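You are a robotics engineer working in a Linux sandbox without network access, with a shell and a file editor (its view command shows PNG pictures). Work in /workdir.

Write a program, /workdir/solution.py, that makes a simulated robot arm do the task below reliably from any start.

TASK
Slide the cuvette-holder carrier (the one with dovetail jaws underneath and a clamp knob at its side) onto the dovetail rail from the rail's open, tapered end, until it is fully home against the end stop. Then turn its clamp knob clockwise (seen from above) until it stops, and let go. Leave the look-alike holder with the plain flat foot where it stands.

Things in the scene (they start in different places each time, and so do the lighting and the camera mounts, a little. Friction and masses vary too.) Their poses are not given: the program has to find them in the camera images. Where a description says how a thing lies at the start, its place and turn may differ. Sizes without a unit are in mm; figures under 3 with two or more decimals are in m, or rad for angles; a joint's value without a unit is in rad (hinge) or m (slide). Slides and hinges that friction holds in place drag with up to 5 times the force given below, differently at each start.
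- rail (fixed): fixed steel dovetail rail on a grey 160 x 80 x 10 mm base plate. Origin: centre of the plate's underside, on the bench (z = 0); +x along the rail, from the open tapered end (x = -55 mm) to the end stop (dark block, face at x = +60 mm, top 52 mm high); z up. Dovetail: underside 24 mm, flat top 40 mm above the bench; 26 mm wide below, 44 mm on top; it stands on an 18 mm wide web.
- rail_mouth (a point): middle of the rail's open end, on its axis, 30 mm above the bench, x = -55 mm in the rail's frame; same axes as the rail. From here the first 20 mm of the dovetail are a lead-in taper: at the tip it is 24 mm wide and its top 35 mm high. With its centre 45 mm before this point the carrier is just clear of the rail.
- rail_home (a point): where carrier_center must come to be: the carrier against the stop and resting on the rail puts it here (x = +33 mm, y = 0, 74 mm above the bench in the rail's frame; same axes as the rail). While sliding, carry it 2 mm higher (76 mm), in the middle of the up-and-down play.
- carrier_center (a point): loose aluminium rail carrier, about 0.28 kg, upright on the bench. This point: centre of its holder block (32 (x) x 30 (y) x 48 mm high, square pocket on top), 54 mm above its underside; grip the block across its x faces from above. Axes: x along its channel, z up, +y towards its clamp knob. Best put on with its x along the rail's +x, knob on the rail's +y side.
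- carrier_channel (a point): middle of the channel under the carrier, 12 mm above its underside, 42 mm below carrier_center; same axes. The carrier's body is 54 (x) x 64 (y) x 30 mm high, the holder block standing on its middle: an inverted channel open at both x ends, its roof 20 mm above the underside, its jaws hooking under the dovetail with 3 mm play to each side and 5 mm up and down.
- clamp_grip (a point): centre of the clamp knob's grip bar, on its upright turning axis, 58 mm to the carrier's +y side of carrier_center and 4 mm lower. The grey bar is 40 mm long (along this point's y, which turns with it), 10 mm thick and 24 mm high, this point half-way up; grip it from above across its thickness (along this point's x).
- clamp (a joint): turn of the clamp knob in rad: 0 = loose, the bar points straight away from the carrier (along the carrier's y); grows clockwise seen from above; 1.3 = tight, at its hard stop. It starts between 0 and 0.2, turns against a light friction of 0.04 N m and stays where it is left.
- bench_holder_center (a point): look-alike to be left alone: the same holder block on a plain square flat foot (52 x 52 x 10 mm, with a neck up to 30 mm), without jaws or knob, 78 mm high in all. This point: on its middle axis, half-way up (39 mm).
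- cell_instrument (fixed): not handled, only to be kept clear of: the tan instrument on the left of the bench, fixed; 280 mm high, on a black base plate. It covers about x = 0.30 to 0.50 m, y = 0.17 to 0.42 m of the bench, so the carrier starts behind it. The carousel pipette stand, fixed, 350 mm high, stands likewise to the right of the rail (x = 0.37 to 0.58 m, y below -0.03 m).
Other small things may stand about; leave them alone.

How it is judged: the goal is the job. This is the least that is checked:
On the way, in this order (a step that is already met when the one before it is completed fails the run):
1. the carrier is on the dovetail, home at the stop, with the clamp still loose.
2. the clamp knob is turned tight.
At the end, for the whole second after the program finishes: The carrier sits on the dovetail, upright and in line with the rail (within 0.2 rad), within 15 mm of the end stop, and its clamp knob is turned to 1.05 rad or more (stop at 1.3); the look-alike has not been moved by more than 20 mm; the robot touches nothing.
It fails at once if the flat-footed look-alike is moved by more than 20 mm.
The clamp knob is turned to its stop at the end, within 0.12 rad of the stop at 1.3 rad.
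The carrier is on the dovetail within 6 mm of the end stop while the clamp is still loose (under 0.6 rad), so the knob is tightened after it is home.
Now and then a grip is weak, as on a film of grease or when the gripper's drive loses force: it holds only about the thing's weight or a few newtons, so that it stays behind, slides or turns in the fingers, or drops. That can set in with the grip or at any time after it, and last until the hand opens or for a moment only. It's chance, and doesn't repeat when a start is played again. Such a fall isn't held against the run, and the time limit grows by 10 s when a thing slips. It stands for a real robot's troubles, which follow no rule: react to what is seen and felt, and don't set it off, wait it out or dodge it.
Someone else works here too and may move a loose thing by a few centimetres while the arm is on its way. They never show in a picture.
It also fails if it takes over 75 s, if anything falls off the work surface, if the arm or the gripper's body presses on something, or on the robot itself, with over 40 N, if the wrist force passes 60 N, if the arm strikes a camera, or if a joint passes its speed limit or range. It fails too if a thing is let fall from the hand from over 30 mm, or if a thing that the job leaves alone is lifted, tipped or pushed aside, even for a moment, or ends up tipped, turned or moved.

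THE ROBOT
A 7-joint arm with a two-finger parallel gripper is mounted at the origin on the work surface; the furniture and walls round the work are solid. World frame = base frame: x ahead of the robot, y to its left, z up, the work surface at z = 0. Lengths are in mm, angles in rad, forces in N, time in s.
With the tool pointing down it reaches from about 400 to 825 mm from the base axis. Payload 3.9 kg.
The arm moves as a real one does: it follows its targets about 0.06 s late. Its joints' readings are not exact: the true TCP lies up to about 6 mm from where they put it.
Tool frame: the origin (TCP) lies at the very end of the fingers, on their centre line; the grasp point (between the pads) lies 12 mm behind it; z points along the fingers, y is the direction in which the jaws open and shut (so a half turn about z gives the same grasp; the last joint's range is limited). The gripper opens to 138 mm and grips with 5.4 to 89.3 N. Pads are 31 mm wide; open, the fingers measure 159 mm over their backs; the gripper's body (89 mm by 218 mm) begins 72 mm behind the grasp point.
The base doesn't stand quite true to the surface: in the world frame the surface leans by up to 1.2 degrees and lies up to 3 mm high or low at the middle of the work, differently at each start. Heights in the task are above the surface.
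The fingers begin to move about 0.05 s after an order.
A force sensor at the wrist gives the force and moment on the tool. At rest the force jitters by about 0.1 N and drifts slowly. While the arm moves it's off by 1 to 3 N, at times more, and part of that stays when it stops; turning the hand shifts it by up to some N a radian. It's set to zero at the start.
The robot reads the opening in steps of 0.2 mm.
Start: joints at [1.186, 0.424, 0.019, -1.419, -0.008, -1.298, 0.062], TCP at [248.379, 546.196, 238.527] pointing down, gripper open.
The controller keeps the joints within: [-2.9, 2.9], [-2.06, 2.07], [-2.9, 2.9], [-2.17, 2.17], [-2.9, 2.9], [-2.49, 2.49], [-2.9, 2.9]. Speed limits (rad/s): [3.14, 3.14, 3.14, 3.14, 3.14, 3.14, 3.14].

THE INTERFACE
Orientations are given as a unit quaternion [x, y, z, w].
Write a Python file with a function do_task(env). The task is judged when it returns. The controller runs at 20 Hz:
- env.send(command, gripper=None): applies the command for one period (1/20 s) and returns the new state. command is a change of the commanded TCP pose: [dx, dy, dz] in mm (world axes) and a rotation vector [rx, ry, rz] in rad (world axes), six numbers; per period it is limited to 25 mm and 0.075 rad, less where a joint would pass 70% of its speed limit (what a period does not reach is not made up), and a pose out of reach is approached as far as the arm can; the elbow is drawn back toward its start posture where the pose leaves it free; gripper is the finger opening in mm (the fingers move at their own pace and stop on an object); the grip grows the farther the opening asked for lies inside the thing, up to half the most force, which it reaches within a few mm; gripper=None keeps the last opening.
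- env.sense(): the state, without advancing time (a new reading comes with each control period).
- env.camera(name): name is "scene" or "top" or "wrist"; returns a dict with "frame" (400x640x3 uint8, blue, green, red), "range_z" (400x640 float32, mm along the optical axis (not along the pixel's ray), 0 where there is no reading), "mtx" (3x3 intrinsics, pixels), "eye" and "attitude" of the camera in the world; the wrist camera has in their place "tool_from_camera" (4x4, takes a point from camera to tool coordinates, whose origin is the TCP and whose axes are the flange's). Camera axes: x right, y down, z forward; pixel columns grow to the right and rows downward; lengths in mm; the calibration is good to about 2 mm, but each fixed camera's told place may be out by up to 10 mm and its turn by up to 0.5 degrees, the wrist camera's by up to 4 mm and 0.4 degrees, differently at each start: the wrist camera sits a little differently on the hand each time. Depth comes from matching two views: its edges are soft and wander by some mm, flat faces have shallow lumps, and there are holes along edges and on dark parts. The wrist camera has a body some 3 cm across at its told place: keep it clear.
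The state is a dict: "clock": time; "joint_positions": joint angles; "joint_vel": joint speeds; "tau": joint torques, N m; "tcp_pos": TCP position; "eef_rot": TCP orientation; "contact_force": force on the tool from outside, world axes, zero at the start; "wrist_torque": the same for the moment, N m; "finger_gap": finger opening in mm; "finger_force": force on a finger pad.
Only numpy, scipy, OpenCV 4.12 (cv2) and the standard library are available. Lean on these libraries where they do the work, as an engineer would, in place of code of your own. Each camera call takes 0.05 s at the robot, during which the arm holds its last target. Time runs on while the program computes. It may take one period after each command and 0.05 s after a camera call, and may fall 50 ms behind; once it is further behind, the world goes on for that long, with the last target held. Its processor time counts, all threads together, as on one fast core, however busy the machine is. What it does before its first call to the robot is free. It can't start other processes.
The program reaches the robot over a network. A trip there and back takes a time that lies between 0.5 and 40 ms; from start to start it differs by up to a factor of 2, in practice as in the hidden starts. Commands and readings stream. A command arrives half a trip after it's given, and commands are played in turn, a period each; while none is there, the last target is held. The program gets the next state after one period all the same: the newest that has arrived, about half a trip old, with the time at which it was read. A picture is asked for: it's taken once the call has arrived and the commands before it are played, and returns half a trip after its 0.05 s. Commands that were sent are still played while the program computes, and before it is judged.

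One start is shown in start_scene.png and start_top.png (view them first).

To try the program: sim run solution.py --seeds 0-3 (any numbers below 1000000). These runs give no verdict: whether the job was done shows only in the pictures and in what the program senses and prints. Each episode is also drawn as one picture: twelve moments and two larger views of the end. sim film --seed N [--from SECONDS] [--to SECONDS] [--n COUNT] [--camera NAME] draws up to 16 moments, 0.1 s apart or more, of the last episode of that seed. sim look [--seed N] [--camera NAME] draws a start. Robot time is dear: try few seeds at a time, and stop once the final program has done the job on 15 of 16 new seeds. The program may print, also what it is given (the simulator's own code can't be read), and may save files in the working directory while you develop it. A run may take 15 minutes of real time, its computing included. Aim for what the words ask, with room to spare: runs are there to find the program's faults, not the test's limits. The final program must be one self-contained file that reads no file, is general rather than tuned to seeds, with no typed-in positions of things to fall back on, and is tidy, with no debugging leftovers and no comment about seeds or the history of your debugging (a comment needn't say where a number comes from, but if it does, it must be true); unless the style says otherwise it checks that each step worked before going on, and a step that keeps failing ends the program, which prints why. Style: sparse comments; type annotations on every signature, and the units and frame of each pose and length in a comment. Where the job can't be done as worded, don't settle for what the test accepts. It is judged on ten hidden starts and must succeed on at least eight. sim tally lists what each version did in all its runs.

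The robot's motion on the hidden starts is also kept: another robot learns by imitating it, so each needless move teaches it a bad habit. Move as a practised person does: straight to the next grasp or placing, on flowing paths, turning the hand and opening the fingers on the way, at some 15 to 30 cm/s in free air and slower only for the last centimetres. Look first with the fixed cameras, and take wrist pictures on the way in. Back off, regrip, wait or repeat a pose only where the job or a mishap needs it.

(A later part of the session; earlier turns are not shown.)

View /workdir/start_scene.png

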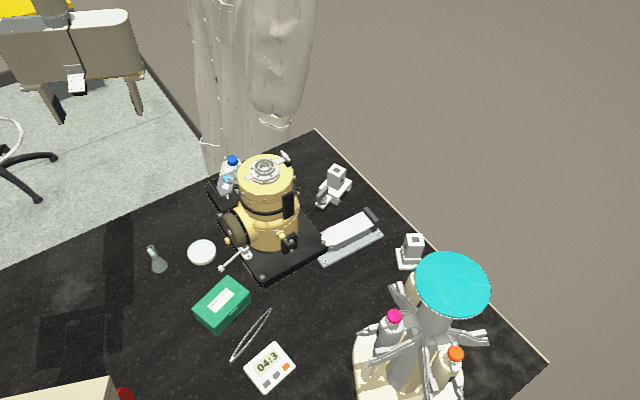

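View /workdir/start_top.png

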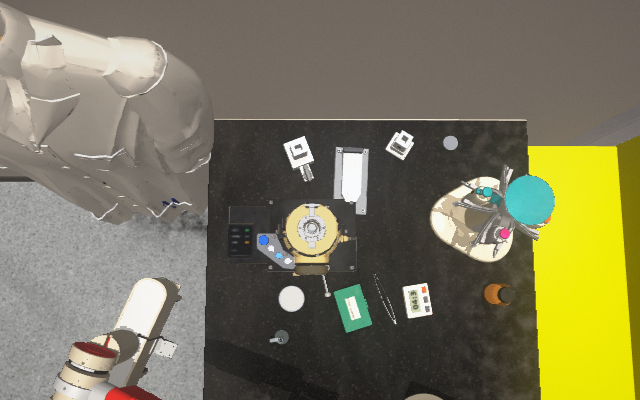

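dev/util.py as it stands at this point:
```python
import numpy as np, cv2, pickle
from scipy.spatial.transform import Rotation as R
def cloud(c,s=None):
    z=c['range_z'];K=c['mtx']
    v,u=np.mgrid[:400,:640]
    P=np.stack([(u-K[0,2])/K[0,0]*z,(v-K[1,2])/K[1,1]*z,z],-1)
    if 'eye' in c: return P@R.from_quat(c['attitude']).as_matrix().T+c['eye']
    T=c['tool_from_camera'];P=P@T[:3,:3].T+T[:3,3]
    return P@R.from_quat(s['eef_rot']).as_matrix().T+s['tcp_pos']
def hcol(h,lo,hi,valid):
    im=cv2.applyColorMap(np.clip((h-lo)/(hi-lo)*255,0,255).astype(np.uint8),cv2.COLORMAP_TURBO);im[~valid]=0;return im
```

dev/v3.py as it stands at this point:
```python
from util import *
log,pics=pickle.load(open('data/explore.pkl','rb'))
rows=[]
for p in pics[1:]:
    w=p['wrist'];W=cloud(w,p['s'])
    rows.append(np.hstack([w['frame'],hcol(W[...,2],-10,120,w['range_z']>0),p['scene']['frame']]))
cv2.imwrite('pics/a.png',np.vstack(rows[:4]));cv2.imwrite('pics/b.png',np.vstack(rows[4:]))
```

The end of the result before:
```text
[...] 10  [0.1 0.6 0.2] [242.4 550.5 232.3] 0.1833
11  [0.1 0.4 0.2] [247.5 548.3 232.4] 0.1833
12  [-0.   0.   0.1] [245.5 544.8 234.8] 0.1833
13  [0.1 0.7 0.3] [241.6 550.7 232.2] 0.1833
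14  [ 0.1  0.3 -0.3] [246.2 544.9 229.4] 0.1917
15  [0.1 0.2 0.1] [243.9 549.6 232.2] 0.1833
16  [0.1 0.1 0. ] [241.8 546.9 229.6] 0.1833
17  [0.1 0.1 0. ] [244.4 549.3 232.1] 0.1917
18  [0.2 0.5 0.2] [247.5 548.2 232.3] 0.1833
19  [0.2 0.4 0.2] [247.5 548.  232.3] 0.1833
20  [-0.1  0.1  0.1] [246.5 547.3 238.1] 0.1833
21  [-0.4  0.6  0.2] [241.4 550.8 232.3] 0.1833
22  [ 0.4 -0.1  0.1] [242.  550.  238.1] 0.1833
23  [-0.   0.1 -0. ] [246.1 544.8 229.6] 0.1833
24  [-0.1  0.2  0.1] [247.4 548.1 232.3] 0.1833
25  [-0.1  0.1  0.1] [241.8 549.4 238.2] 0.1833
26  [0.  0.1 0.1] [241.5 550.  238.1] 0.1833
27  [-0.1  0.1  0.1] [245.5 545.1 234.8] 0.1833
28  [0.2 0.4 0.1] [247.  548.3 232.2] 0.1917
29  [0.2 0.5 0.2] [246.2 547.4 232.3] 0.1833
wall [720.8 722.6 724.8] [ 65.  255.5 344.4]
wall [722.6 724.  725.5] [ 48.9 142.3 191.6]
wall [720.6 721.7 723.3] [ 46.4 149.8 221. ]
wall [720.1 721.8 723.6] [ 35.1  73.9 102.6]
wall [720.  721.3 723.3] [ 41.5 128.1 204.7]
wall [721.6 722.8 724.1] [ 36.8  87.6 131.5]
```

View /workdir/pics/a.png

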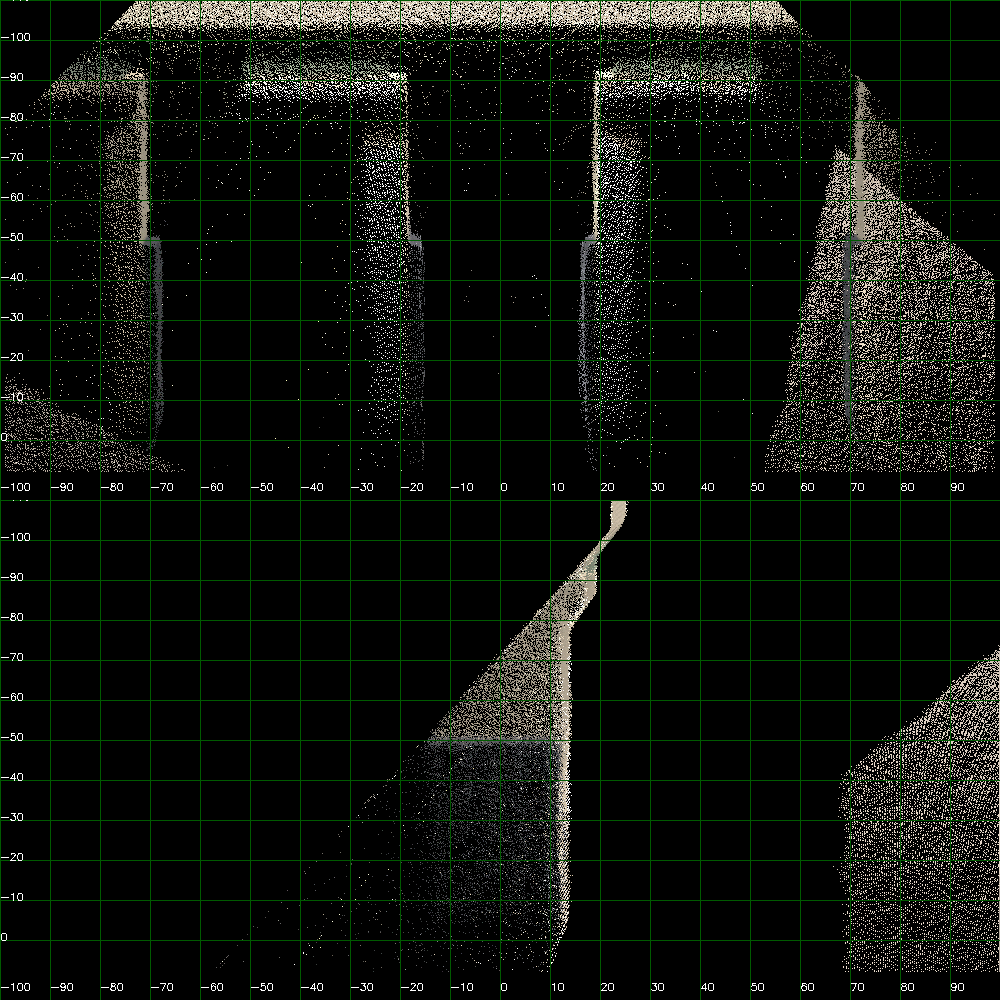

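```bash
cd /workdir; cat > dev/v6.py <<'E'
from util import *
np.set_printoptions(precision=2,suppress=True,linewidth=170)
out=[]
for i in range(30):
    d=pickle.load(open(f'data/s{i}.pkl','rb'));w=d['wrist'];T=cloud(w,dict(eef_rot=[0,0,0,1],tcp_pos=0));ok=w['range_z']>0
    r=[]
    for sg in (1,-1):
        m=ok&(T[...,2]>-72)&(T[...,2]<-56)&(abs(sg*T[...,1]-72)<7)&(abs(T[...,0]-3)<5);y=np.median(T[m][:,1])
        m=ok&(T[...,2]>-65)&(T[...,2]<-15)&(abs(T[...,1]-y-sg*4)<2)&(abs(T[...,0]-15)<8);r+=[y,np.median(T[m][:,0]),m.sum()]
    out.append([(r[0]+r[3])/2,r[0]-r[3],r[1],r[4],r[2],r[5]])
out=np.array(out);print(out[:12]);print(out.mean(0),out.std(0))
log,pics=pickle.load(open('data/explore.pkl','rb'))
t=np.array([s['clock'] for s,_,_ in log]);p=np.array([s['tcp_pos'] for s,_,_ in log]);c=np.array([l[1] for l in log])
for lag in (0,.02,.04,.06,.08,.1):
    e=p-np.stack([np.interp(t-lag,t,c[:,k]) for k in range(3)],1);print(lag,e.std(0))
e=p-np.stack([np.interp(t-.06,t,c[:,k]) for k in range(3)],1)-[3.9,-3.2,6.3]
v=np.gradient(c,t,axis=0)
for i in range(0,len(t),4): print(f'{t[i]:.2f}',e[i],v[i].round(),log[i][0]['tau'][:4])
E
python dev/v6.py
```

```text
[[  1.18 143.47  13.94  13.76 639.   676.  ]
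 [ -2.83 143.16  14.49  14.31 658.   594.  ]
 [  0.45 143.09  12.82  13.4  626.   692.  ]
 [  0.02 142.89  16.16  16.39 600.   621.  ]
 [ -0.   143.61  16.86  16.44 586.   635.  ]
 [  0.8  142.03  18.65  19.26 588.   617.  ]
 [  1.23 143.17  15.87  15.9  583.   655.  ]
 [ -1.18 142.8   16.24  15.64 606.   642.  ]
 [ -1.48 143.33  14.43  15.21 614.   656.  ]
 [  1.56 144.36  15.43  15.75 670.   677.  ]
 [ -2.6  143.08  13.7   13.81 580.   643.  ]
 [  0.94 143.58  12.59  12.88 583.   631.  ]]
[ -0.42 143.05  15.43  15.61 615.67 624.6 ] [ 1.54  0.49  1.76  1.74 25.05 32.43]
0 [5.49 4.9  4.88]
0.02 [4.26 3.93 3.85]
0.04 [3.19 3.06 2.87]
0.06 [2.54 2.45 2.05]
0.08 [2.63 2.31 1.63]
0.1 [3.37 2.68 1.89]
0.23 [-4.67  3.79 -6.84] [ 45. -29.  29.] [ -1.71 -29.65  -1.32  19.77]
0.43 [-8.76  5.54 -7.15] [128. -82.  80.] [ -5.34 -45.22  -7.14  19.9 ]
0.63 [-2.05  2.07 -2.46] [ 182. -116.  114.] [ -2.5  -41.4   -4.72  19.45]
0.83 [-0.51  1.27 -1.77] [ 193. -123.  121.] [ -2.06 -41.34  -4.54  19.69]
1.03 [ 0.23  0.75 -1.56] [ 160. -102.  101.] [ -1.79 -40.09  -4.45  19.63]
1.23 [ 4.46 -3.52  0.85] [ 85. -54.  53.] [  0.45 -27.06  -3.29  19.35]
1.43 [ 4.41 -4.87  3.26] [0. 0. 0.] [ -0.57 -17.35   2.98  19.47]
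1.63 [-4.12  3.71  1.71] [0. 0. 0.] [ -2.49 -18.21   1.36  18.37]
1.83 [-3.65  3.6   0.65] [ 68. -54.   0.] [ -4.71 -18.02   1.11  18.22]
2.03 [-2.72  1.78 -0.55] [ 136. -107.   -0.] [ -3.15 -18.47   1.68  19.94]
2.23 [-2.52  1.72 -0.5 ] [ 176. -139.    0.] [ -2.83 -18.62   1.84  20.02]
2.43 [-2.31  1.61 -0.53] [ 190. -150.    0.] [ -2.47 -19.27   2.    20.03]
2.63 [-1.99  1.34 -0.63] [ 176. -139.    0.] [ -1.96 -20.33   2.13  19.98]
2.83 [-1.45  0.73 -0.78] [ 136. -107.    0.] [ -1.76 -21.66   2.22  19.89]
3.03 [ 1.03 -3.55 -0.97] [ 68. -54.   0.] [ -1.82 -22.79   2.14  19.82]
3.23 [ 2.23 -5.46 -0.53] [0. 0. 0.] [ -0.43 -23.09   2.92  19.83]
3.43 [-2.92  5.72 -0.55] [0. 0. 0.] [ -1.59 -24.79   0.24  20.01]
3.82 [-0.6   1.97  2.39] [  5.   0. -92.] [ -2.28 -25.35  -1.32   6.05]
4.02 [0.57 4.44 3.93] [  10.    0. -175.] [ -2.79 -21.69  -4.82   6.27]
4.22 [1.3  2.84 4.19] [  12.    0. -211.] [ -0.53 -22.07  -4.86   6.54]
4.42 [1.85 2.02 3.96] [  12.    0. -199.] [  1.15 -23.16  -4.82   6.62]
4.62 [2.1  1.61 3.38] [   8.    0. -140.] [  1.69 -24.33  -4.87   6.67]
4.82 [1.34 0.87 1.72] [  2.   0. -33.] [  2.27 -25.57  -4.98   6.77]
5.02 [0.89 0.25 0.86] [0. 0. 0.] [  1.85 -25.27  -4.84   5.73]
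5.41 [0.14 0.13 0.17] [0. 0. 0.] [  2.01 -25.07  -5.5    6.1 ]
5.61 [-0.93 -0.5  -0.46] [0. 0. 0.] [  2.02 -23.9   -5.06  10.6 ]
5.81 [-3.67 -1.83 -3.11] [0. 0. 0.] [  1.78 -23.95  -5.44  19.58]
6.01 [-3.89 -1.83 -3.75] [0. 0. 0.] [  1.66 -24.06  -5.81  18.9 ]
6.21 [-3.77 -1.65 -3.81] [0. 0. 0.] [  1.61 -24.31  -6.13  18.87]
6.41 [-3.75 -1.56 -3.68] [0. 0. 0.] [ -1.77 -25.7   -3.65  19.21]
6.61 [-1.46 -1.44 -2.35] [0. 0. 0.] [ -2.22 -32.42   1.09  18.93]
7.00 [ 0.08  1.19 -2.25] [ -4. -69.   0.] [ -3.78 -52.73   0.23  10.37]
7.20 [1.25 4.49 0.06] [  -8. -136.    0.] [ -3.76 -50.62  -7.03   6.02]
7.40 [1.71 3.94 0.55] [ -10. -173.    0.] [ -2.93 -49.12  -6.65   5.82]
7.60 [2.   3.69 0.8 ] [ -11. -181.    0.] [ -2.53 -47.74  -6.59   5.8 ]
7.80 [2.22 3.23 0.98] [  -9. -159.    0.] [ -2.17 -46.58  -6.54   5.75]
8.00 [2.37 2.57 1.1 ] [  -6. -107.    0.] [ -1.94 -45.79  -6.45   5.79]
8.20 [2.16 0.22 0.83] [ -1. -25.   0.] [ -1.93 -45.34  -6.44   5.77]
8.40 [ 1.93 -7.05  0.82] [0. 0. 0.] [ -0.07 -45.51   2.13   5.76]
8.79 [-0.51  2.92  0.17] [ -0. -24.  -0.] [ -2.06 -45.79   1.09   5.25]
8.99 [-0.25  3.44 -0.5 ] [  0. -78.   0.] [  1.8  -45.73  -7.24   5.18]
9.19 [-2.9   2.61 -0.51] [   0. -104.    0.] [  1.87 -41.92  -6.52   5.93]
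9.39 [-2.76  2.43 -0.31] [  0. -95.   0.] [  1.83 -39.47  -6.57   5.68]
9.59 [-3.02  2.19 -0.36] [  0. -53.   0.] [  1.69 -37.5   -6.55   5.9 ]
9.79 [-2.22  1.43 -0.22] [0. 0. 0.] [  0.44 -37.03  -6.33   5.89]
9.99 [-0.67 -2.03  0.57] [0. 0. 0.] [ -1.97 -37.48   0.82   5.51]
10.38 [0.21 0.3  0.24] [-10.   0. -10.] [ -2.29 -29.61   0.43   9.79]
10.58 [-3.6  -0.19  0.08] [-19.   0. -19.] [  1.97 -15.69  -6.97  18.31]
10.78 [-3.49  0.36  0.44] [-25.   0. -25.] [  1.67 -16.16  -7.2   18.14]
10.98 [-3.45  1.18  0.47] [-28.   0. -28.] [ -2.88 -17.11  -7.68  17.93]
11.18 [-3.4   2.07  0.44] [-27.   0. -27.] [ -2.67 -18.25  -7.86  17.71]
11.38 [-3.35  2.01  0.45] [-23.   0. -23.] [ -2.46 -19.01  -8.01  17.57]
11.58 [-3.33  0.81  0.71] [-15.   0. -15.] [ -2.45 -19.49  -3.88  17.46]
11.78 [-3.15 -3.15  1.35] [-3.  0. -3.] [ -1.95 -19.33   0.07  17.71]
11.98 [-0.77 -1.32  0.25] [0. 0. 0.] [ -2.19 -24.76  -0.01  17.57]
12.38 [ 0.35  0.55 -1.85] [-27.   0.  -5.] [ -3.03 -43.57   0.27  15.42]
12.57 [3.78 0.81 1.2 ] [-90.   0. -16.] [ -2.23 -42.9    0.22   4.26]
12.78 [ 2.3  -1.22  1.02] [-129.    0.  -23.] [  2.16 -41.28   0.56   4.63]
12.97 [ 2.43 -1.19  1.4 ] [-136.    0.  -25.] [  1.83 -38.59   0.69   4.53]
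13.18 [ 2.38 -1.09  1.64] [-113.    0.  -21.] [  1.71 -35.93   0.91   4.5 ]
13.38 [ 1.79 -0.9   1.48] [-60.   0. -11.] [  1.72 -33.7    1.18   4.49]
13.57 [-1.8  -0.43  0.59] [0. 0. 0.] [ -1.95 -32.8    1.5    5.05]
13.78 [1.8  1.1  0.29] [-0.  0.  0.] [ -2.43 -33.94   1.23   3.14]
```

```bash
cd /workdir; cat >> dev/util.py <<'E'
def plot(t,Ys,labels,fn,W=1800,Hh=260):
    ims=[]
    for Y,l in zip(Ys,labels):
        Y=np.asarray(Y).reshape(len(t),-1);im=np.full((Hh,W,3),255,np.uint8);lo,hi=np.nanmin(Y),np.nanmax(Y)+1e-9
        X=((t-t[0])/(t[-1]-t[0])*(W-60)+50).astype(int);f=lambda y:(Hh-15-(y-lo)/(hi-lo)*(Hh-30)).astype(int)
        for s in range(int(t[0])+1,int(t[-1])+1):
            x=int((s-t[0])/(t[-1]-t[0])*(W-60)+50);cv2.line(im,(x,0),(x,Hh),(225,225,225));cv2.putText(im,str(s),(x,Hh-2),0,.4,(0,0,0))
        for v in np.linspace(lo,hi,5): y=int(f(np.array(v)));cv2.putText(im,f'{v:.2f}',(0,y),0,.4,(0,0,0))
        if lo<0<hi: y=int(f(np.array(0.)));cv2.line(im,(50,y),(W,y),(180,180,180))
        for k in range(Y.shape[1]): cv2.polylines(im,[np.c_[X,f(Y[:,k])].astype(np.int32)],False,[(0,0,220),(0,160,0),(220,0,0),(0,160,200),(200,0,200),(160,160,0),(0,0,0)][k],1,cv2.LINE_AA)
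        cv2.putText(im,l,(60,14),0,.5,(0,0,0));ims.append(im)
    cv2.imwrite(fn,np.vstack(ims))
E
cat > dev/v7.py <<'E'
from util import *
log,pics=pickle.load(open('data/explore.pkl','rb'))
t=np.array([s['clock'] for s,_,_ in log]);p=np.array([s['tcp_pos'] for s,_,_ in log]);c=np.array([l[1] for l in log])
e=p-np.stack([np.interp(t-.075,t,c[:,k]) for k in range(3)],1)-[3.9,-3.2,6.3]
g=lambda k:np.array([s[k] for s,_,_ in log])
plot(t,[e,np.gradient(c,t,axis=0),g('joint_vel'),g('contact_force'),g('wrist_torque')],['err','v','qd','F','M'],'pics/a.png')
E
python dev/v7.py
```

View /workdir/pics/a.png

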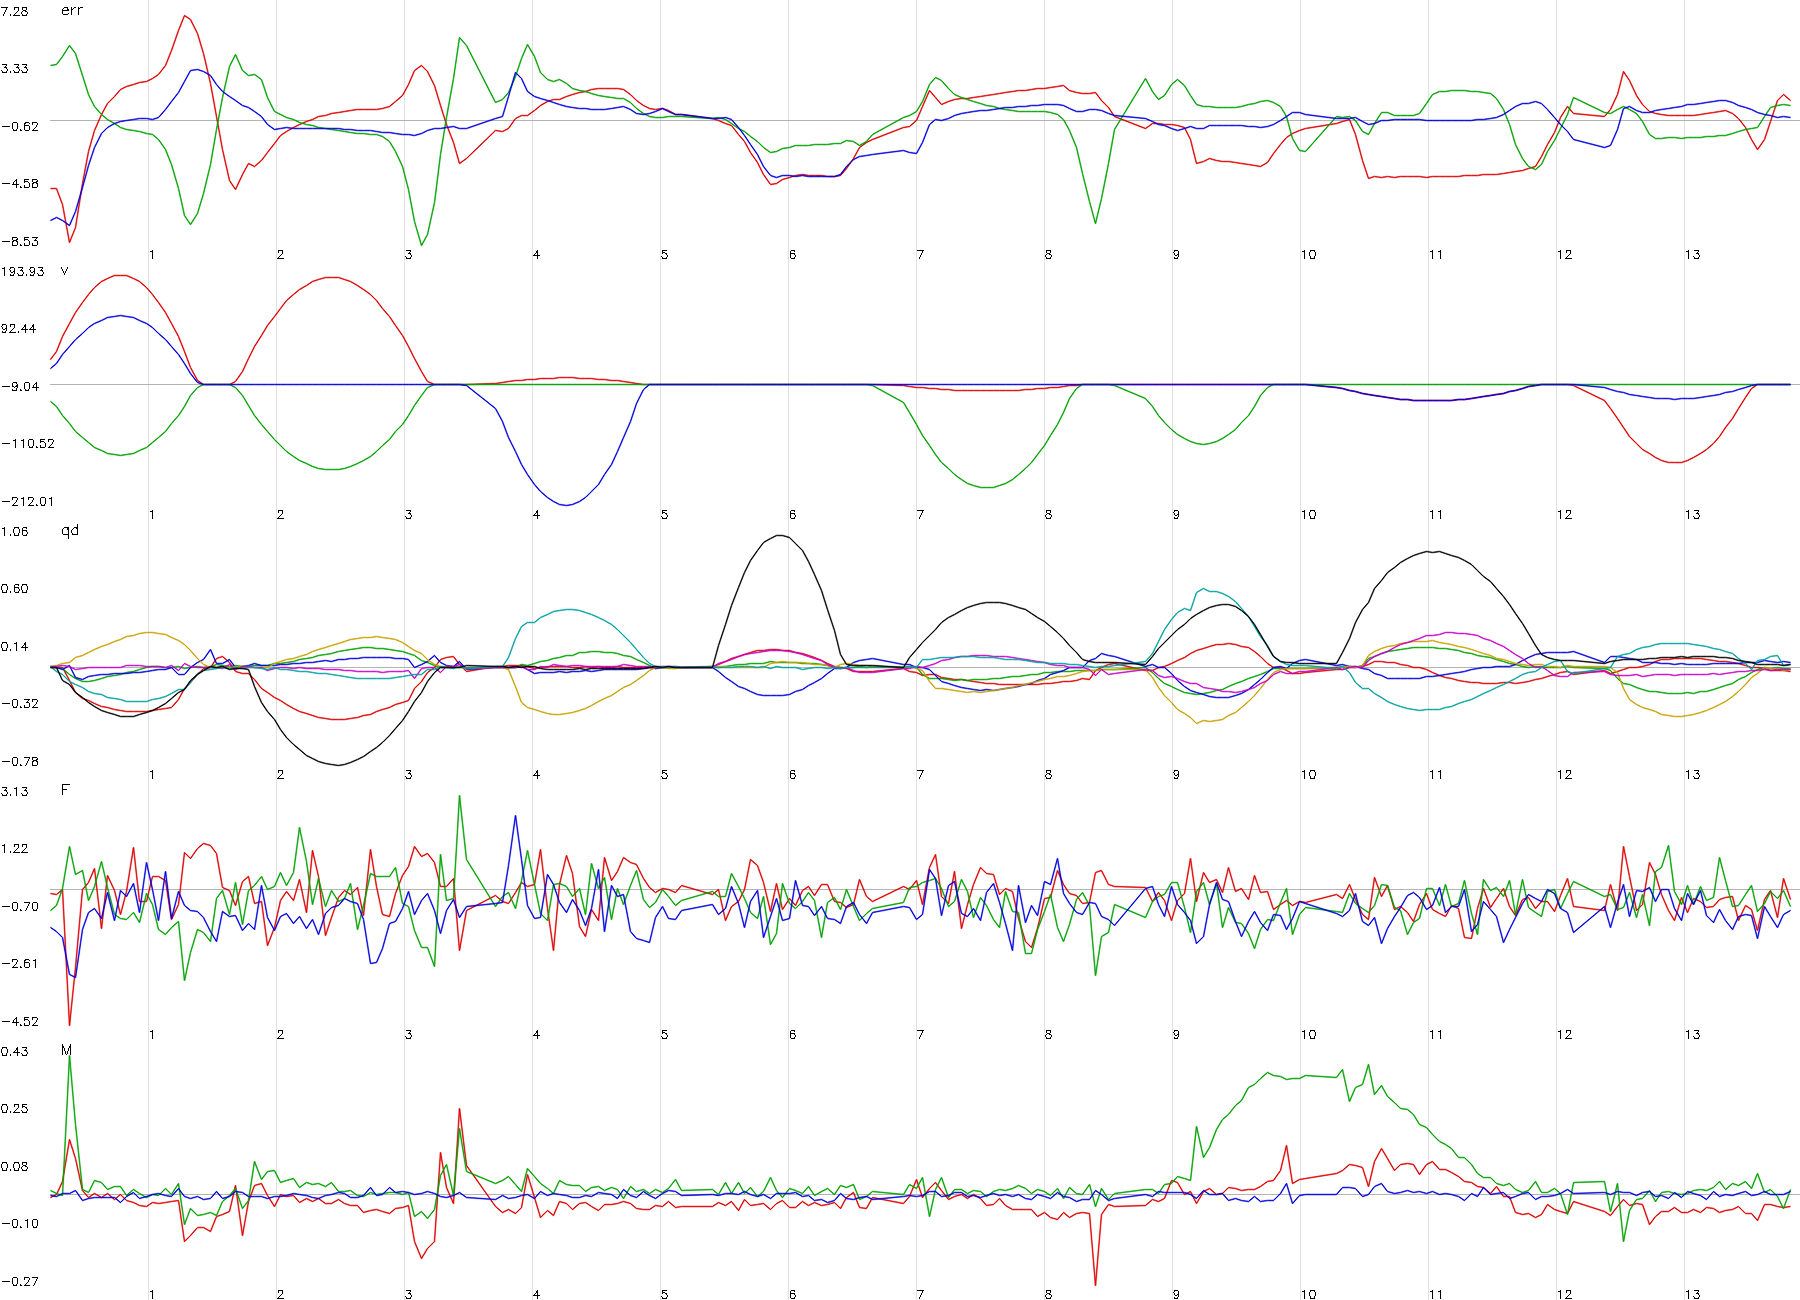

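```bash
cd /workdir; cat > dev/p1_vision.py <<'E'
"""Slide the cuvette carrier onto the dovetail rail and tighten its clamp knob.

Lengths are in mm, angles in rad, forces in N, moments in N m, times in s. A pose is a 4x4 matrix,
in the world (robot base) frame unless its name or comment says otherwise. Object frames:
  rail     origin under the middle of its plate, x towards the end stop, z up
  carrier  origin in the middle of its underside, x along the channel, y towards the knob, z up
  knob     origin on its axis, level with the carrier's underside, y along the grip bar, z up
"""
from __future__ import annotations

from collections.abc import Callable, Iterable, Sequence
from dataclasses import dataclass, replace
from itertools import pairwise, product
from typing import Any

import cv2
import numpy as np
from scipy import ndimage
from scipy.interpolate import BSpline
from scipy.optimize import least_squares
from scipy.spatial.transform import Rotation

Array = np.ndarray
cv2.setNumThreads(1)

# Heights and offsets in the carrier's frame, mm.
BLOCK_TOP = 78.0
BAR_TOP = 62.0
KNOB_Y = 58.0
# Places of the carrier's origin in the rail's frame, mm.
ENTRY_X = -100.0
HOME_X = 33.0
SEATED_Z = 20.0
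SLIDING_Z = 22.0
CLAMP_STOP = 1.3  # rad


class Failure(Exception):
    """A step did not work."""


# ---------------------------------------------------------------- geometry

def pose(xyz: Sequence[float] = (0, 0, 0), yaw: float = 0.0) -> Array:
    """Upright pose at xyz (mm), turned by yaw about z."""
    result = np.eye(4)
    result[:2, :2] = [[np.cos(yaw), -np.sin(yaw)], [np.sin(yaw), np.cos(yaw)]]
    result[:3, 3] = xyz
    return result


def rigid(rotation: Rotation, xyz: Sequence[float]) -> Array:
    result = pose(xyz)
    result[:3, :3] = rotation.as_matrix()
    return result


def transform(frame: Array, points: Array) -> Array:
    return points @ frame[:3, :3].T + frame[:3, 3]


def relative(frame: Array, other: Array) -> Array:
    """The pose `other` as seen from `frame`."""
    return np.linalg.solve(frame, other)


def yaw_of(frame: Array) -> float:
    return float(np.arctan2(frame[1, 0], frame[0, 0]))


def tilt_of(frame: Array) -> float:
    return float(np.arccos(np.clip(frame[2, 2], -1, 1)))


def lattice(*axes: Iterable[float]) -> Array:
    return np.array(list(product(*axes)), float)


def unique_cells(points: Array, size: float) -> Array:
    """One of the points for each square of `size` mm."""
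    cells = np.floor(points[:, :2] / size).astype(int) @ [1, 100003]
    return points[np.unique(cells, return_index=True)[1]]


@dataclass(frozen=True)
class Bench:
    """The work surface as the plane z = a x + b y + c (world, mm)."""
    plane: Array

    @classmethod
    def fit(cls, points: Array, guess: Bench | None = None) -> Bench:
        bench = guess or cls(np.zeros(3))
        for band in (30, 12, 6, 3, 2) if guess is None else (8, 4, 2, 1.5):
            near = points[abs(bench.height(points)) < band]
            if len(near) > 200:
                bench = cls(np.linalg.lstsq(np.c_[near[:, :2], np.ones(len(near))], near[:, 2], rcond=None)[0])
        return bench

    def height(self, points: Array) -> Array:
        return points[..., 2] - points[..., 0] * self.plane[0] - points[..., 1] * self.plane[1] - self.plane[2]

    def frame(self) -> Array:
        """Pose with its x-y plane in the surface."""
        return rigid(Rotation.from_rotvec([self.plane[1], -self.plane[0], 0]), (0, 0, self.plane[2]))


# ---------------------------------------------------------------- vision

@dataclass(frozen=True)
class View:
    gray: Array
    depth: Array  # mm along the optical axis, 0 where unknown
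    mtx: Array
    camera: Array  # pose

    @classmethod
    def of(cls, shot: dict[str, Any], camera: Array) -> View:
        gray = cv2.cvtColor(shot["frame"], cv2.COLOR_BGR2GRAY).astype(np.float32)
        return cls(gray, shot["range_z"], shot["mtx"], camera)

    def points(self, stride: int) -> Array:
        """World points (mm) of every stride-th pixel that has a depth."""
        v, u = np.nonzero(self.depth[::stride, ::stride])
        return self.lift(stride * np.c_[u, v], self.depth[stride * v, stride * u])

    def lift(self, pixels: Array, depth: Array) -> Array:
        rays = np.c_[pixels, np.ones(len(pixels))] @ np.linalg.inv(self.mtx).T
        return transform(self.camera, rays * depth[:, None])

    def project(self, points: Array) -> tuple[Array, Array]:
        """Pixels and depths (mm) of world points."""
        matrix = (self.mtx @ np.linalg.inv(self.camera)[:3]).astype(points.dtype)
        image = points @ matrix[:, :3].T + matrix[:, 3]
        return image[..., :2] / image[..., 2:], image[..., 2]

    def probe(self, points: Array) -> tuple[Array, Array]:
        """How far (mm) the seen surface lies behind each world point (NaN if unknown), and its grey level."""
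        pixels, depth = self.project(points)
        rows, columns = self.depth.shape
        u, v = np.rint(pixels[..., 0]).astype(int), np.rint(pixels[..., 1]).astype(int)
        inside = (u >= 0) & (u < columns) & (v >= 0) & (v < rows)
        index = np.where(inside, v * columns + u, 0)
        seen = self.depth.ravel()[index]
        return np.where(inside & (seen > 0), seen - depth, np.nan), self.gray.ravel()[index]


@dataclass(frozen=True)
class Model:
    """Samples of a part in its own frame, mm."""
    anchor: Array  # a point on top from which searches start
    solid: Array  # on its bright upper faces
    empty: Array  # in the air beside them
    surface: Array  # rows of point, outward normal
    edges: Array  # rows of point, outward direction within the face


def outline(corners: Sequence[Sequence[float]], spacing: float = 3.0) -> Array:
    """Edge samples along a chain of corners; the face lies to the left, seen from above."""
    rows = []
    for a, b in pairwise(np.array(corners, float)):
        length = np.linalg.norm(b - a)
        outward = np.cross((b - a) / length, (0, 0, 1))
        rows += [np.r_[a + (b - a) * s / length, outward] for s in np.arange(2.5, length - 2, spacing)]
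    return np.array(rows)


def rectangle(half_x: float, half_y: float, z: float) -> list[tuple[float, float, float]]:
    return [(sx * half_x, sy * half_y, z) for sx, sy in ((-1, -1), (1, -1), (1, 1), (-1, 1), (-1, -1))]


def facing(points: Array, normal: Sequence[float]) -> Array:
    return np.c_[points, np.tile(normal, (len(points), 1))]


def outside(points: Array, half_x: float, half_y: float) -> Array:
    return points[(abs(points[:, 0]) > half_x) | (abs(points[:, 1]) > half_y)]


def carrier_model() -> Model:
    rim = outside(lattice(np.linspace(-12, 12, 7), np.linspace(-11, 11, 7), [BLOCK_TOP]), 10, 10)
    deck = outside(lattice(np.linspace(-23, 23, 7), np.linspace(-28, 28, 9), [30]), 20, 19)
    bar = lattice([-1.5, 1.5], KNOB_Y + np.linspace(-14, 14, 12), [BAR_TOP - 1])
    empty = np.r_[outside(lattice(np.linspace(-23, 23, 5), np.linspace(-22, 22, 5), [66]), 20, 20),
                  outside(lattice(np.linspace(-34, 34, 5), np.linspace(-39, 20, 5), [20]), 30, 35)]
    across, heights = np.linspace(-10, 10, 5), np.linspace(36, 72, 7)
    sides = [facing(lattice(across, [s * 15], heights), (0, s, 0)) for s in (-1, 1)]
    sides += [facing(lattice([s * 16], across, heights), (s, 0, 0)) for s in (-1, 1)]
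    edges = np.r_[outline(rectangle(16, 15, BLOCK_TOP), 2), outline(rectangle(6.75, 6.75, BLOCK_TOP)[::-1], 2),
                  outline([(-13, 32, 30), *rectangle(27, 32, 30)[3:], *rectangle(27, 32, 30)[1:3], (13, 32, 30)])]
    return Model(np.array([11, 0, BLOCK_TOP]), np.r_[rim, deck, bar], empty,
                 np.vstack([facing(np.r_[rim, deck], (0, 0, 1)), *sides]), edges)


def rail_model() -> Model:
    top = lattice(np.linspace(-32, 52, 11), np.linspace(-16, 16, 4), [40])
    nose = np.array([(x, y, 40 + (x + 35) / 4) for x in (-50, -43) for y in (-7, 0, 7)])
    plate = np.r_[lattice(np.linspace(-60, 60, 7), (-34, 34), [10]), lattice([-72], np.linspace(-20, 20, 9), [10])]
    empty = np.r_[lattice(np.linspace(-50, 60, 9), (-30, 30), [35]), lattice((-65, 84), (-12, 0, 12), [33]),
                  lattice([-52], (-22, 22), [33])]
    edges = outline([(60, -22, 40), (60, 22, 40), (-35, 22, 40), (-55, 12, 35), (-55, -12, 35), (-35, -22, 40),
                     (60, -22, 40)], 2)
    return Model(np.array([0, 0, 40.0]), np.r_[top, nose, plate], empty, facing(np.r_[top, plate], (0, 0, 1)), edges)


def knob_model() -> Model:
    top = lattice((-1.5, 1.5), np.linspace(-16, 16, 12), [BAR_TOP])
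    empty = np.r_[lattice((-10, 10), np.linspace(-16, 16, 7), [BAR_TOP - 8]), lattice([0], (-25, 25), [BAR_TOP - 8])]
    sides = [facing(lattice([s * 5], np.linspace(-14, 14, 8), (45, 50, 55)), (s, 0, 0)) for s in (-1, 1)]
    return Model(np.array([0, 0, BAR_TOP]), top, empty, np.vstack([facing(top, (0, 0, 1)), *sides]),
                 outline(rectangle(4.5, 19.5, BAR_TOP - 1.5), 2))


CARRIER, RAIL, KNOB = carrier_model(), rail_model(), knob_model()


def agreement(view: View, model: Model, poses: Array) -> Array:
    """Score, at most 1, of each of the poses (n x 4 x 4). Hidden samples count neither way."""
    samples = np.r_[model.solid, model.empty]
    samples = np.c_[samples, np.ones(len(samples))].astype(np.float32)
    behind, gray = view.probe(samples @ poses[:, :3].astype(np.float32).transpose(0, 2, 1))
    count = len(model.solid)
    tolerance = 3 + 0.004 * np.linalg.norm(view.camera[:3, 3] - poses[0, :3, 3])
    bright = gray[:, :count] > 1.6 * np.percentile(view.gray[::8, ::8], 15)
    found = (abs(behind[:, :count]) < tolerance) & bright
    missing = behind[:, :count] > tolerance
    return (found.sum(1) - missing.sum(1) + 0.5 * (behind[:, count:] > 0).sum(1)) / (count + 0.5 * len(model.empty))


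def search(view: View, model: Model, ground: Array, centre: Sequence[float], radius: float,
           spacing: float = 4.0) -> tuple[Array, float]:
    """Best pose and score of a part standing on the x-y plane of `ground`, within radius (mm) of centre (world)."""
    points = view.points(1 if view.camera[2, 3] > 600 else 3)
    points = points[np.linalg.norm(points[:, :2] - np.asarray(centre)[:2], axis=1) < radius]
    local = transform(np.linalg.inv(ground), points)
    level = abs(local[:, 2] - model.anchor[2]) < 7
    bright = view.probe(points[level])[1] > 1.6 * np.percentile(view.gray[::8, ::8], 15)
    seeds = unique_cells(local[level][bright], spacing)
    if len(seeds) == 0:
        return ground, -1.0
    seeds[:, 2] = model.anchor[2]

    def best(anchors: Array, turns: Array, keep: int) -> tuple[Array, Array]:
        poses = np.tile([pose(yaw=turn) @ pose(-model.anchor) for turn in turns], (len(anchors), 1, 1, 1))
        poses[:, :, :3, 3] += anchors[:, None]
        poses = ground @ poses.reshape(-1, 4, 4)
        scores = agreement(view, model, poses)
        order = np.argsort(-scores)[:keep]
        return poses[order], scores[order]

    rough, _ = best(seeds, np.linspace(0, 2 * np.pi, 36, endpoint=False), 6)
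    nudges = np.array([pose((x, y, 0), turn) for x, y, turn in lattice((-2, 0, 2), (-2, 0, 2), np.linspace(-0.1, 0.1, 5))])
    poses = (rough[:, None] @ nudges).reshape(-1, 4, 4)
    scores = agreement(view, model, poses)
    return poses[scores.argmax()], float(scores.max())


def edge_offsets(view: View, edges: Array, reach: int) -> tuple[Array, Array, Array]:
    """Find the picture's edges within `reach` pixels of model edge samples (world).

    Returns the samples that matched, and for each the normal of the plane through the eye and the
    found edge and its distance (mm) from that plane.
    """
    point, outward = edges[:, :3], edges[:, 3:]
    behind, _ = view.probe(point - 2.5 * outward)
    pixels, depth = view.project(point)
    along = view.project(point + np.cross(outward, (0, 0, 1)))[0] - pixels
    along /= np.linalg.norm(along, axis=1, keepdims=True)
    across = along[:, ::-1] * (1, -1)
    steps = np.arange(-reach - 1.0, reach + 1.5, 0.5)
    where = (pixels[:, None] + across[:, None] * steps[:, None]).astype(np.float32)
    profile = cv2.remap(view.gray, where[..., 0], where[..., 1], cv2.INTER_LINEAR, borderMode=cv2.BORDER_REPLICATE)
    slope = abs(profile[:, 2:] - profile[:, :-2])
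    steps = steps[1:-1]
    peak = (slope * np.exp(-0.5 * (steps / reach) ** 2)).argmax(1)
    weight = slope ** 2 * (abs(steps - steps[peak, None]) <= 1) + 1e-9
    found = pixels + across * ((weight @ steps) / weight.sum(1))[:, None]
    rays = [view.lift(found + side * along, depth) - view.camera[:3, 3] for side in (-1, 1)]
    normal = np.cross(*rays)
    normal /= np.linalg.norm(normal, axis=1, keepdims=True)
    good = (abs(behind) < 4 + 0.008 * depth) & (slope.max(1) > 6) & (abs(steps[peak]) < reach)
    return point[good], normal[good], np.sum((view.camera[:3, 3] - point) * normal, 1)[good]


def refine(view: View, model: Model, guess: Array, tilt_sigma: float = 0.002) -> Array:
    """Fit a part's pose to the picture's edges and depth; tilt_sigma (rad) holds its tilt to the guess."""
    current = guess
    prior = np.diag(1 / np.array([tilt_sigma, tilt_sigma, 0.1, 5, 5, 5]))
    for reach, scale in ((7, 3.0), (5, 2.0), (4, 1.2), (3, 0.8), (2, 0.6), (2, 0.6)):
        rotation, centre = current[:3, :3], transform(current, model.anchor / 2)
        point, normal = transform(current, model.surface[:, :3]), model.surface[:, 3:] @ rotation.T
        pixels, depth = view.project(point)
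        behind, _ = view.probe(point)
        ray = point - view.camera[:3, 3]
        incidence = np.sum(ray * normal, 1) / depth
        good = (incidence < -0.2) & (abs(behind) < 4 + 3 * scale)
        faces = point[good], normal[good], (behind * incidence)[good]
        edges = np.c_[transform(current, model.edges[:, :3]), model.edges[:, 3:] @ rotation.T]
        point, normal, gap = (np.concatenate(pair) for pair in zip(faces, edge_offsets(view, edges, reach)))
        weight = 1 / (1 + (gap / scale) ** 2)
        jacobian = np.c_[np.cross(point - centre, normal), normal] * weight[:, None]
        drift = np.r_[Rotation.from_matrix(guess[:3, :3] @ rotation.T).as_rotvec(), 0, 0, 0]
        step = np.linalg.lstsq(np.r_[jacobian, prior], np.r_[gap * weight, prior @ drift], rcond=None)[0]
        current = rigid(Rotation.from_rotvec(step[:3]), centre + step[3:]) @ pose(-centre) @ current
    return current


def true_mount(shot: dict[str, Any], gap: float) -> Array:
    """The wrist camera's pose in the tool frame, corrected so that the open fingers appear where they are."""
    told = shot["tool_from_camera"]
    x, y, z = View.of(shot, told).points(1).T
    inner, front = [], []
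    for side in (-1, 1):
        inner.append(np.median(y[(abs(z + 64) < 8) & (abs(side * y - gap / 2 - 3) < 7) & (abs(x - 3) < 5)]))
        front.append(np.median(x[(abs(z + 40) < 25) & (abs(y - inner[-1] - 4 * side) < 2) & (abs(x - 15.5) < 8)]))
    return pose(np.nan_to_num([15.5 - np.mean(front), -np.mean(inner), 0])) @ told


def fixed_view(shot: dict[str, Any]) -> View:
    return View.of(shot, rigid(Rotation.from_quat(shot["attitude"]), shot["eye"]))
E
cat > dev/t1.py <<'E'
from p1_vision import *
import pickle,time
np.set_printoptions(precision=2,suppress=True,linewidth=170)
def draw(im,view,model,T,S,col=(0,0,255)):
    px,_=view.project(transform(T,model.edges[:,:3]))
    for u,v in px: cv2.circle(im,(int((u+.5)*S),int((v+.5)*S)),1,col,-1)
if __name__=='__main__':
  tiles=[]
  for i in range(30):
    d=pickle.load(open(f'data/s{i}.pkl','rb'));v=fixed_view(d['top'])
    P=v.points(3);b=Bench.fit(P[(P[:,0]>250)&(P[:,0]<700)&(P[:,1]<480)&(P[:,1]>-150)])
    t=time.process_time();r,rs=search(v,RAIL,b.frame(),(560,180),330,6);r=refine(v,RAIL,r);t1=time.process_time()
    c,cs=search(v,CARRIER,b.frame(),(560,180),330);c=refine(v,CARRIER,c);t2=time.process_time()
    W=v.points(1);h=b.height(W);wall=np.median(W[(W[:,0]>690)&(abs(W[:,1]-150)<100)&(abs(h-150)<50),0]);ins=W[(h>250)&(h<300)&(abs(W[:,0]-440)<90)&(abs(W[:,1]-260)<90)].mean(0)
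    print(i,'rail',r[:2,3],round(yaw_of(r),2),round(rs,2),'car',c[:2,3],round(yaw_of(c),2),round(cs,2),'t %.2f %.2f'%(t1-t,t2-t1),'home-wall %.0f'%(wall-r[0,3]-33),'ins',ins[:2],'d %.0f'%np.linalg.norm(ins[:2]-c[:2,3]))
    im=cv2.resize(d['top']['frame'],None,fx=2,fy=2);draw(im,v,RAIL,r,2);draw(im,v,CARRIER,c,2);draw(im,v,KNOB,c@pose((0,58,0)),2,(0,255,0));tiles.append(im[230:500,420:860])
  cv2.imwrite('pics/a.png',np.vstack([np.hstack(tiles[i*5:i*5+5]) for i in range(6)]))
E
OMP_NUM_THREADS=1 OPENBLAS_NUM_THREADS=1 python dev/t1.py
```

View /workdir/pics/a.png

```text
0 rail [590.84  73.34] -0.13 1.0 car [738.98 368.31] 3.1 0.23 t 0.21 0.06 home-wall 101 ins [nan nan] d nan
1 rail [585.04 152.97] 0.12 0.98 car [731.59 106.94] 3.08 0.23 t 0.11 0.07 home-wall 99 ins [nan nan] d nan
2 rail [508.49  52.85] -0.11 0.99 car [741.57  17.29] 3.04 0.25 t 0.10 0.06 home-wall 184 ins [nan nan] d nan
3 rail [488.84 129.27] 0.02 0.9 car [736.83  12.3 ] 3.0 0.26 t 0.10 0.06 home-wall 196 ins [nan nan] d nan
4 rail [553.98 167.94] -0.12 0.84 car [724.86  36.26] 3.04 0.22 t 0.09 0.06 home-wall 126 ins [nan nan] d nan
5 rail [555.98  52.21] -0.06 0.9 car [735.79 264.22] 3.01 0.26 t 0.09 0.06 home-wall 130 ins [nan nan] d nan
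6 rail [548.53 107.01] -0.03 1.0 car [523.79 265.33] 2.76 0.24 t 0.09 0.06 home-wall 141 ins [nan nan] d nan
7 rail [481.69 116.75] -0.07 0.94 car [738.48 355.17] 3.01 0.24 t 0.10 0.06 home-wall 206 ins [nan nan] d nan
8 rail [514.44  43.88] 0.08 0.98 car [ 731.84 -106.47] 3.06 0.25 t 0.10 0.06 home-wall 175 ins [nan nan] d nan
9 rail [565.74 119.97] 0.06 0.98 car [744.92 156.19] 2.98 0.28 t 0.09 0.06 home-wall 135 ins [nan nan] d nan
10 rail [598.17 128.31] -0.1 0.99 car [737.69  39.46] 2.87 0.24 t 0.10 0.06 home-wall 90 ins [nan nan] d nan
11 rail [487.49  75.36] -0.12 0.98 car [722.71 332.75] 3.09 0.26 t 0.10 0.07 home-wall 189 ins [nan nan] d nan
12 rail [589.17  88.34] -0.09 0.94 car [732.43 274.04] 3.02 0.24 t 0.14 0.06 home-wall 95 ins [nan nan] d nan
13 rail [580.39  85.76] -0.07 0.99 car [742.09 214.09] 3.07 0.29 t 0.10 0.06 home-wall 117 ins [nan nan] d nan
14 rail [538.64 100.18] 0.1 1.0 car [735.62  40.16] 3.02 0.27 t 0.11 0.07 home-wall 146 ins [nan nan] d nan
15 rail [520.65  93.34] -0.12 0.95 car [737.13 203.33] 3.09 0.27 t 0.09 0.07 home-wall 169 ins [nan nan] d nan
16 rail [601.25  48.45] -0.04 0.98 car [731.03 126.45] 3.03 0.22 t 0.10 0.07 home-wall 84 ins [nan nan] d nan
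17 rail [596.5   58.32] -0.03 0.9 car [422.88 191.12] -2.28 0.24 t 0.10 0.07 home-wall 78 ins [nan nan] d nan
18 rail [520.77  83.86] -0.11 0.95 car [737.18 -34.1 ] 3.04 0.24 t 0.11 0.07 home-wall 167 ins [nan nan] d nan
19 rail [542.49 150.28] -0.11 0.88 car [741.84 321.7 ] 2.99 0.2 t 0.10 0.06 home-wall 150 ins [nan nan] d nan
20 rail [478.21  34.46] 0.01 0.94 car [728.93 120.99] 3.11 0.28 t 0.09 0.06 home-wall 203 ins [nan nan] d nan
21 rail [550.31 105.95] -0.11 0.98 car [736.88 392.29] 3.01 0.22 t 0.09 0.08 home-wall 147 ins [nan nan] d nan
22 rail [555.15  81.03] 0.03 0.99 car [728.69 175.06] 2.99 0.23 t 0.10 0.07 home-wall 129 ins [nan nan] d nan
23 rail [587.74 139.54] -0.11 0.97 car [735.23  18.4 ] 3.07 0.23 t 0.12 0.07 home-wall 98 ins [nan nan] d nan
24 rail [523.14 163.47] -0.0 0.88 car [726.72 396.77] 2.98 0.24 t 0.10 0.06 home-wall 154 ins [nan nan] d nan
25 rail [541.41  34.56] -0.03 1.0 car [727.68 304.77] 2.97 0.26 t 0.12 0.08 home-wall 140 ins [nan nan] d nan
26 rail [578.04  46.42] 0.05 0.86 car [722.79 237.65] 2.93 0.26 t 0.11 0.07 home-wall 97 ins [nan nan] d nan
27 rail [596.1 138.5] -0.05 0.94 car [741.56 336.02] 3.01 0.21 t 0.11 0.07 home-wall 95 ins [nan nan] d nan
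28 rail [552.84 186.56] -0.11 0.85 car [736.72 -89.25] 2.93 0.25 t 0.11 0.07 home-wall 134 ins [nan nan] d nan
29 rail [591.02 170.15] -0.05 1.0 car [730.82 432.83] 3.03 0.29 t 0.10 0.07 home-wall 95 ins [nan nan] d nan
/workdir/dev/t1.py:14: RuntimeWarning: Mean of empty slice.
  W=v.points(1);h=b.height(W);wall=np.median(W[(W[:,0]>690)&(abs(W[:,1]-150)<100)&(abs(h-150)<50),0]);ins=W[(h>250)&(h<300)&(abs(W[:,0]-440)<90)&(abs(W[:,1]-260)<90)].mean(0)
numpy/_core/_methods.py:136: RuntimeWarning: invalid value encountered in divide
  ret = um.true_divide(
```

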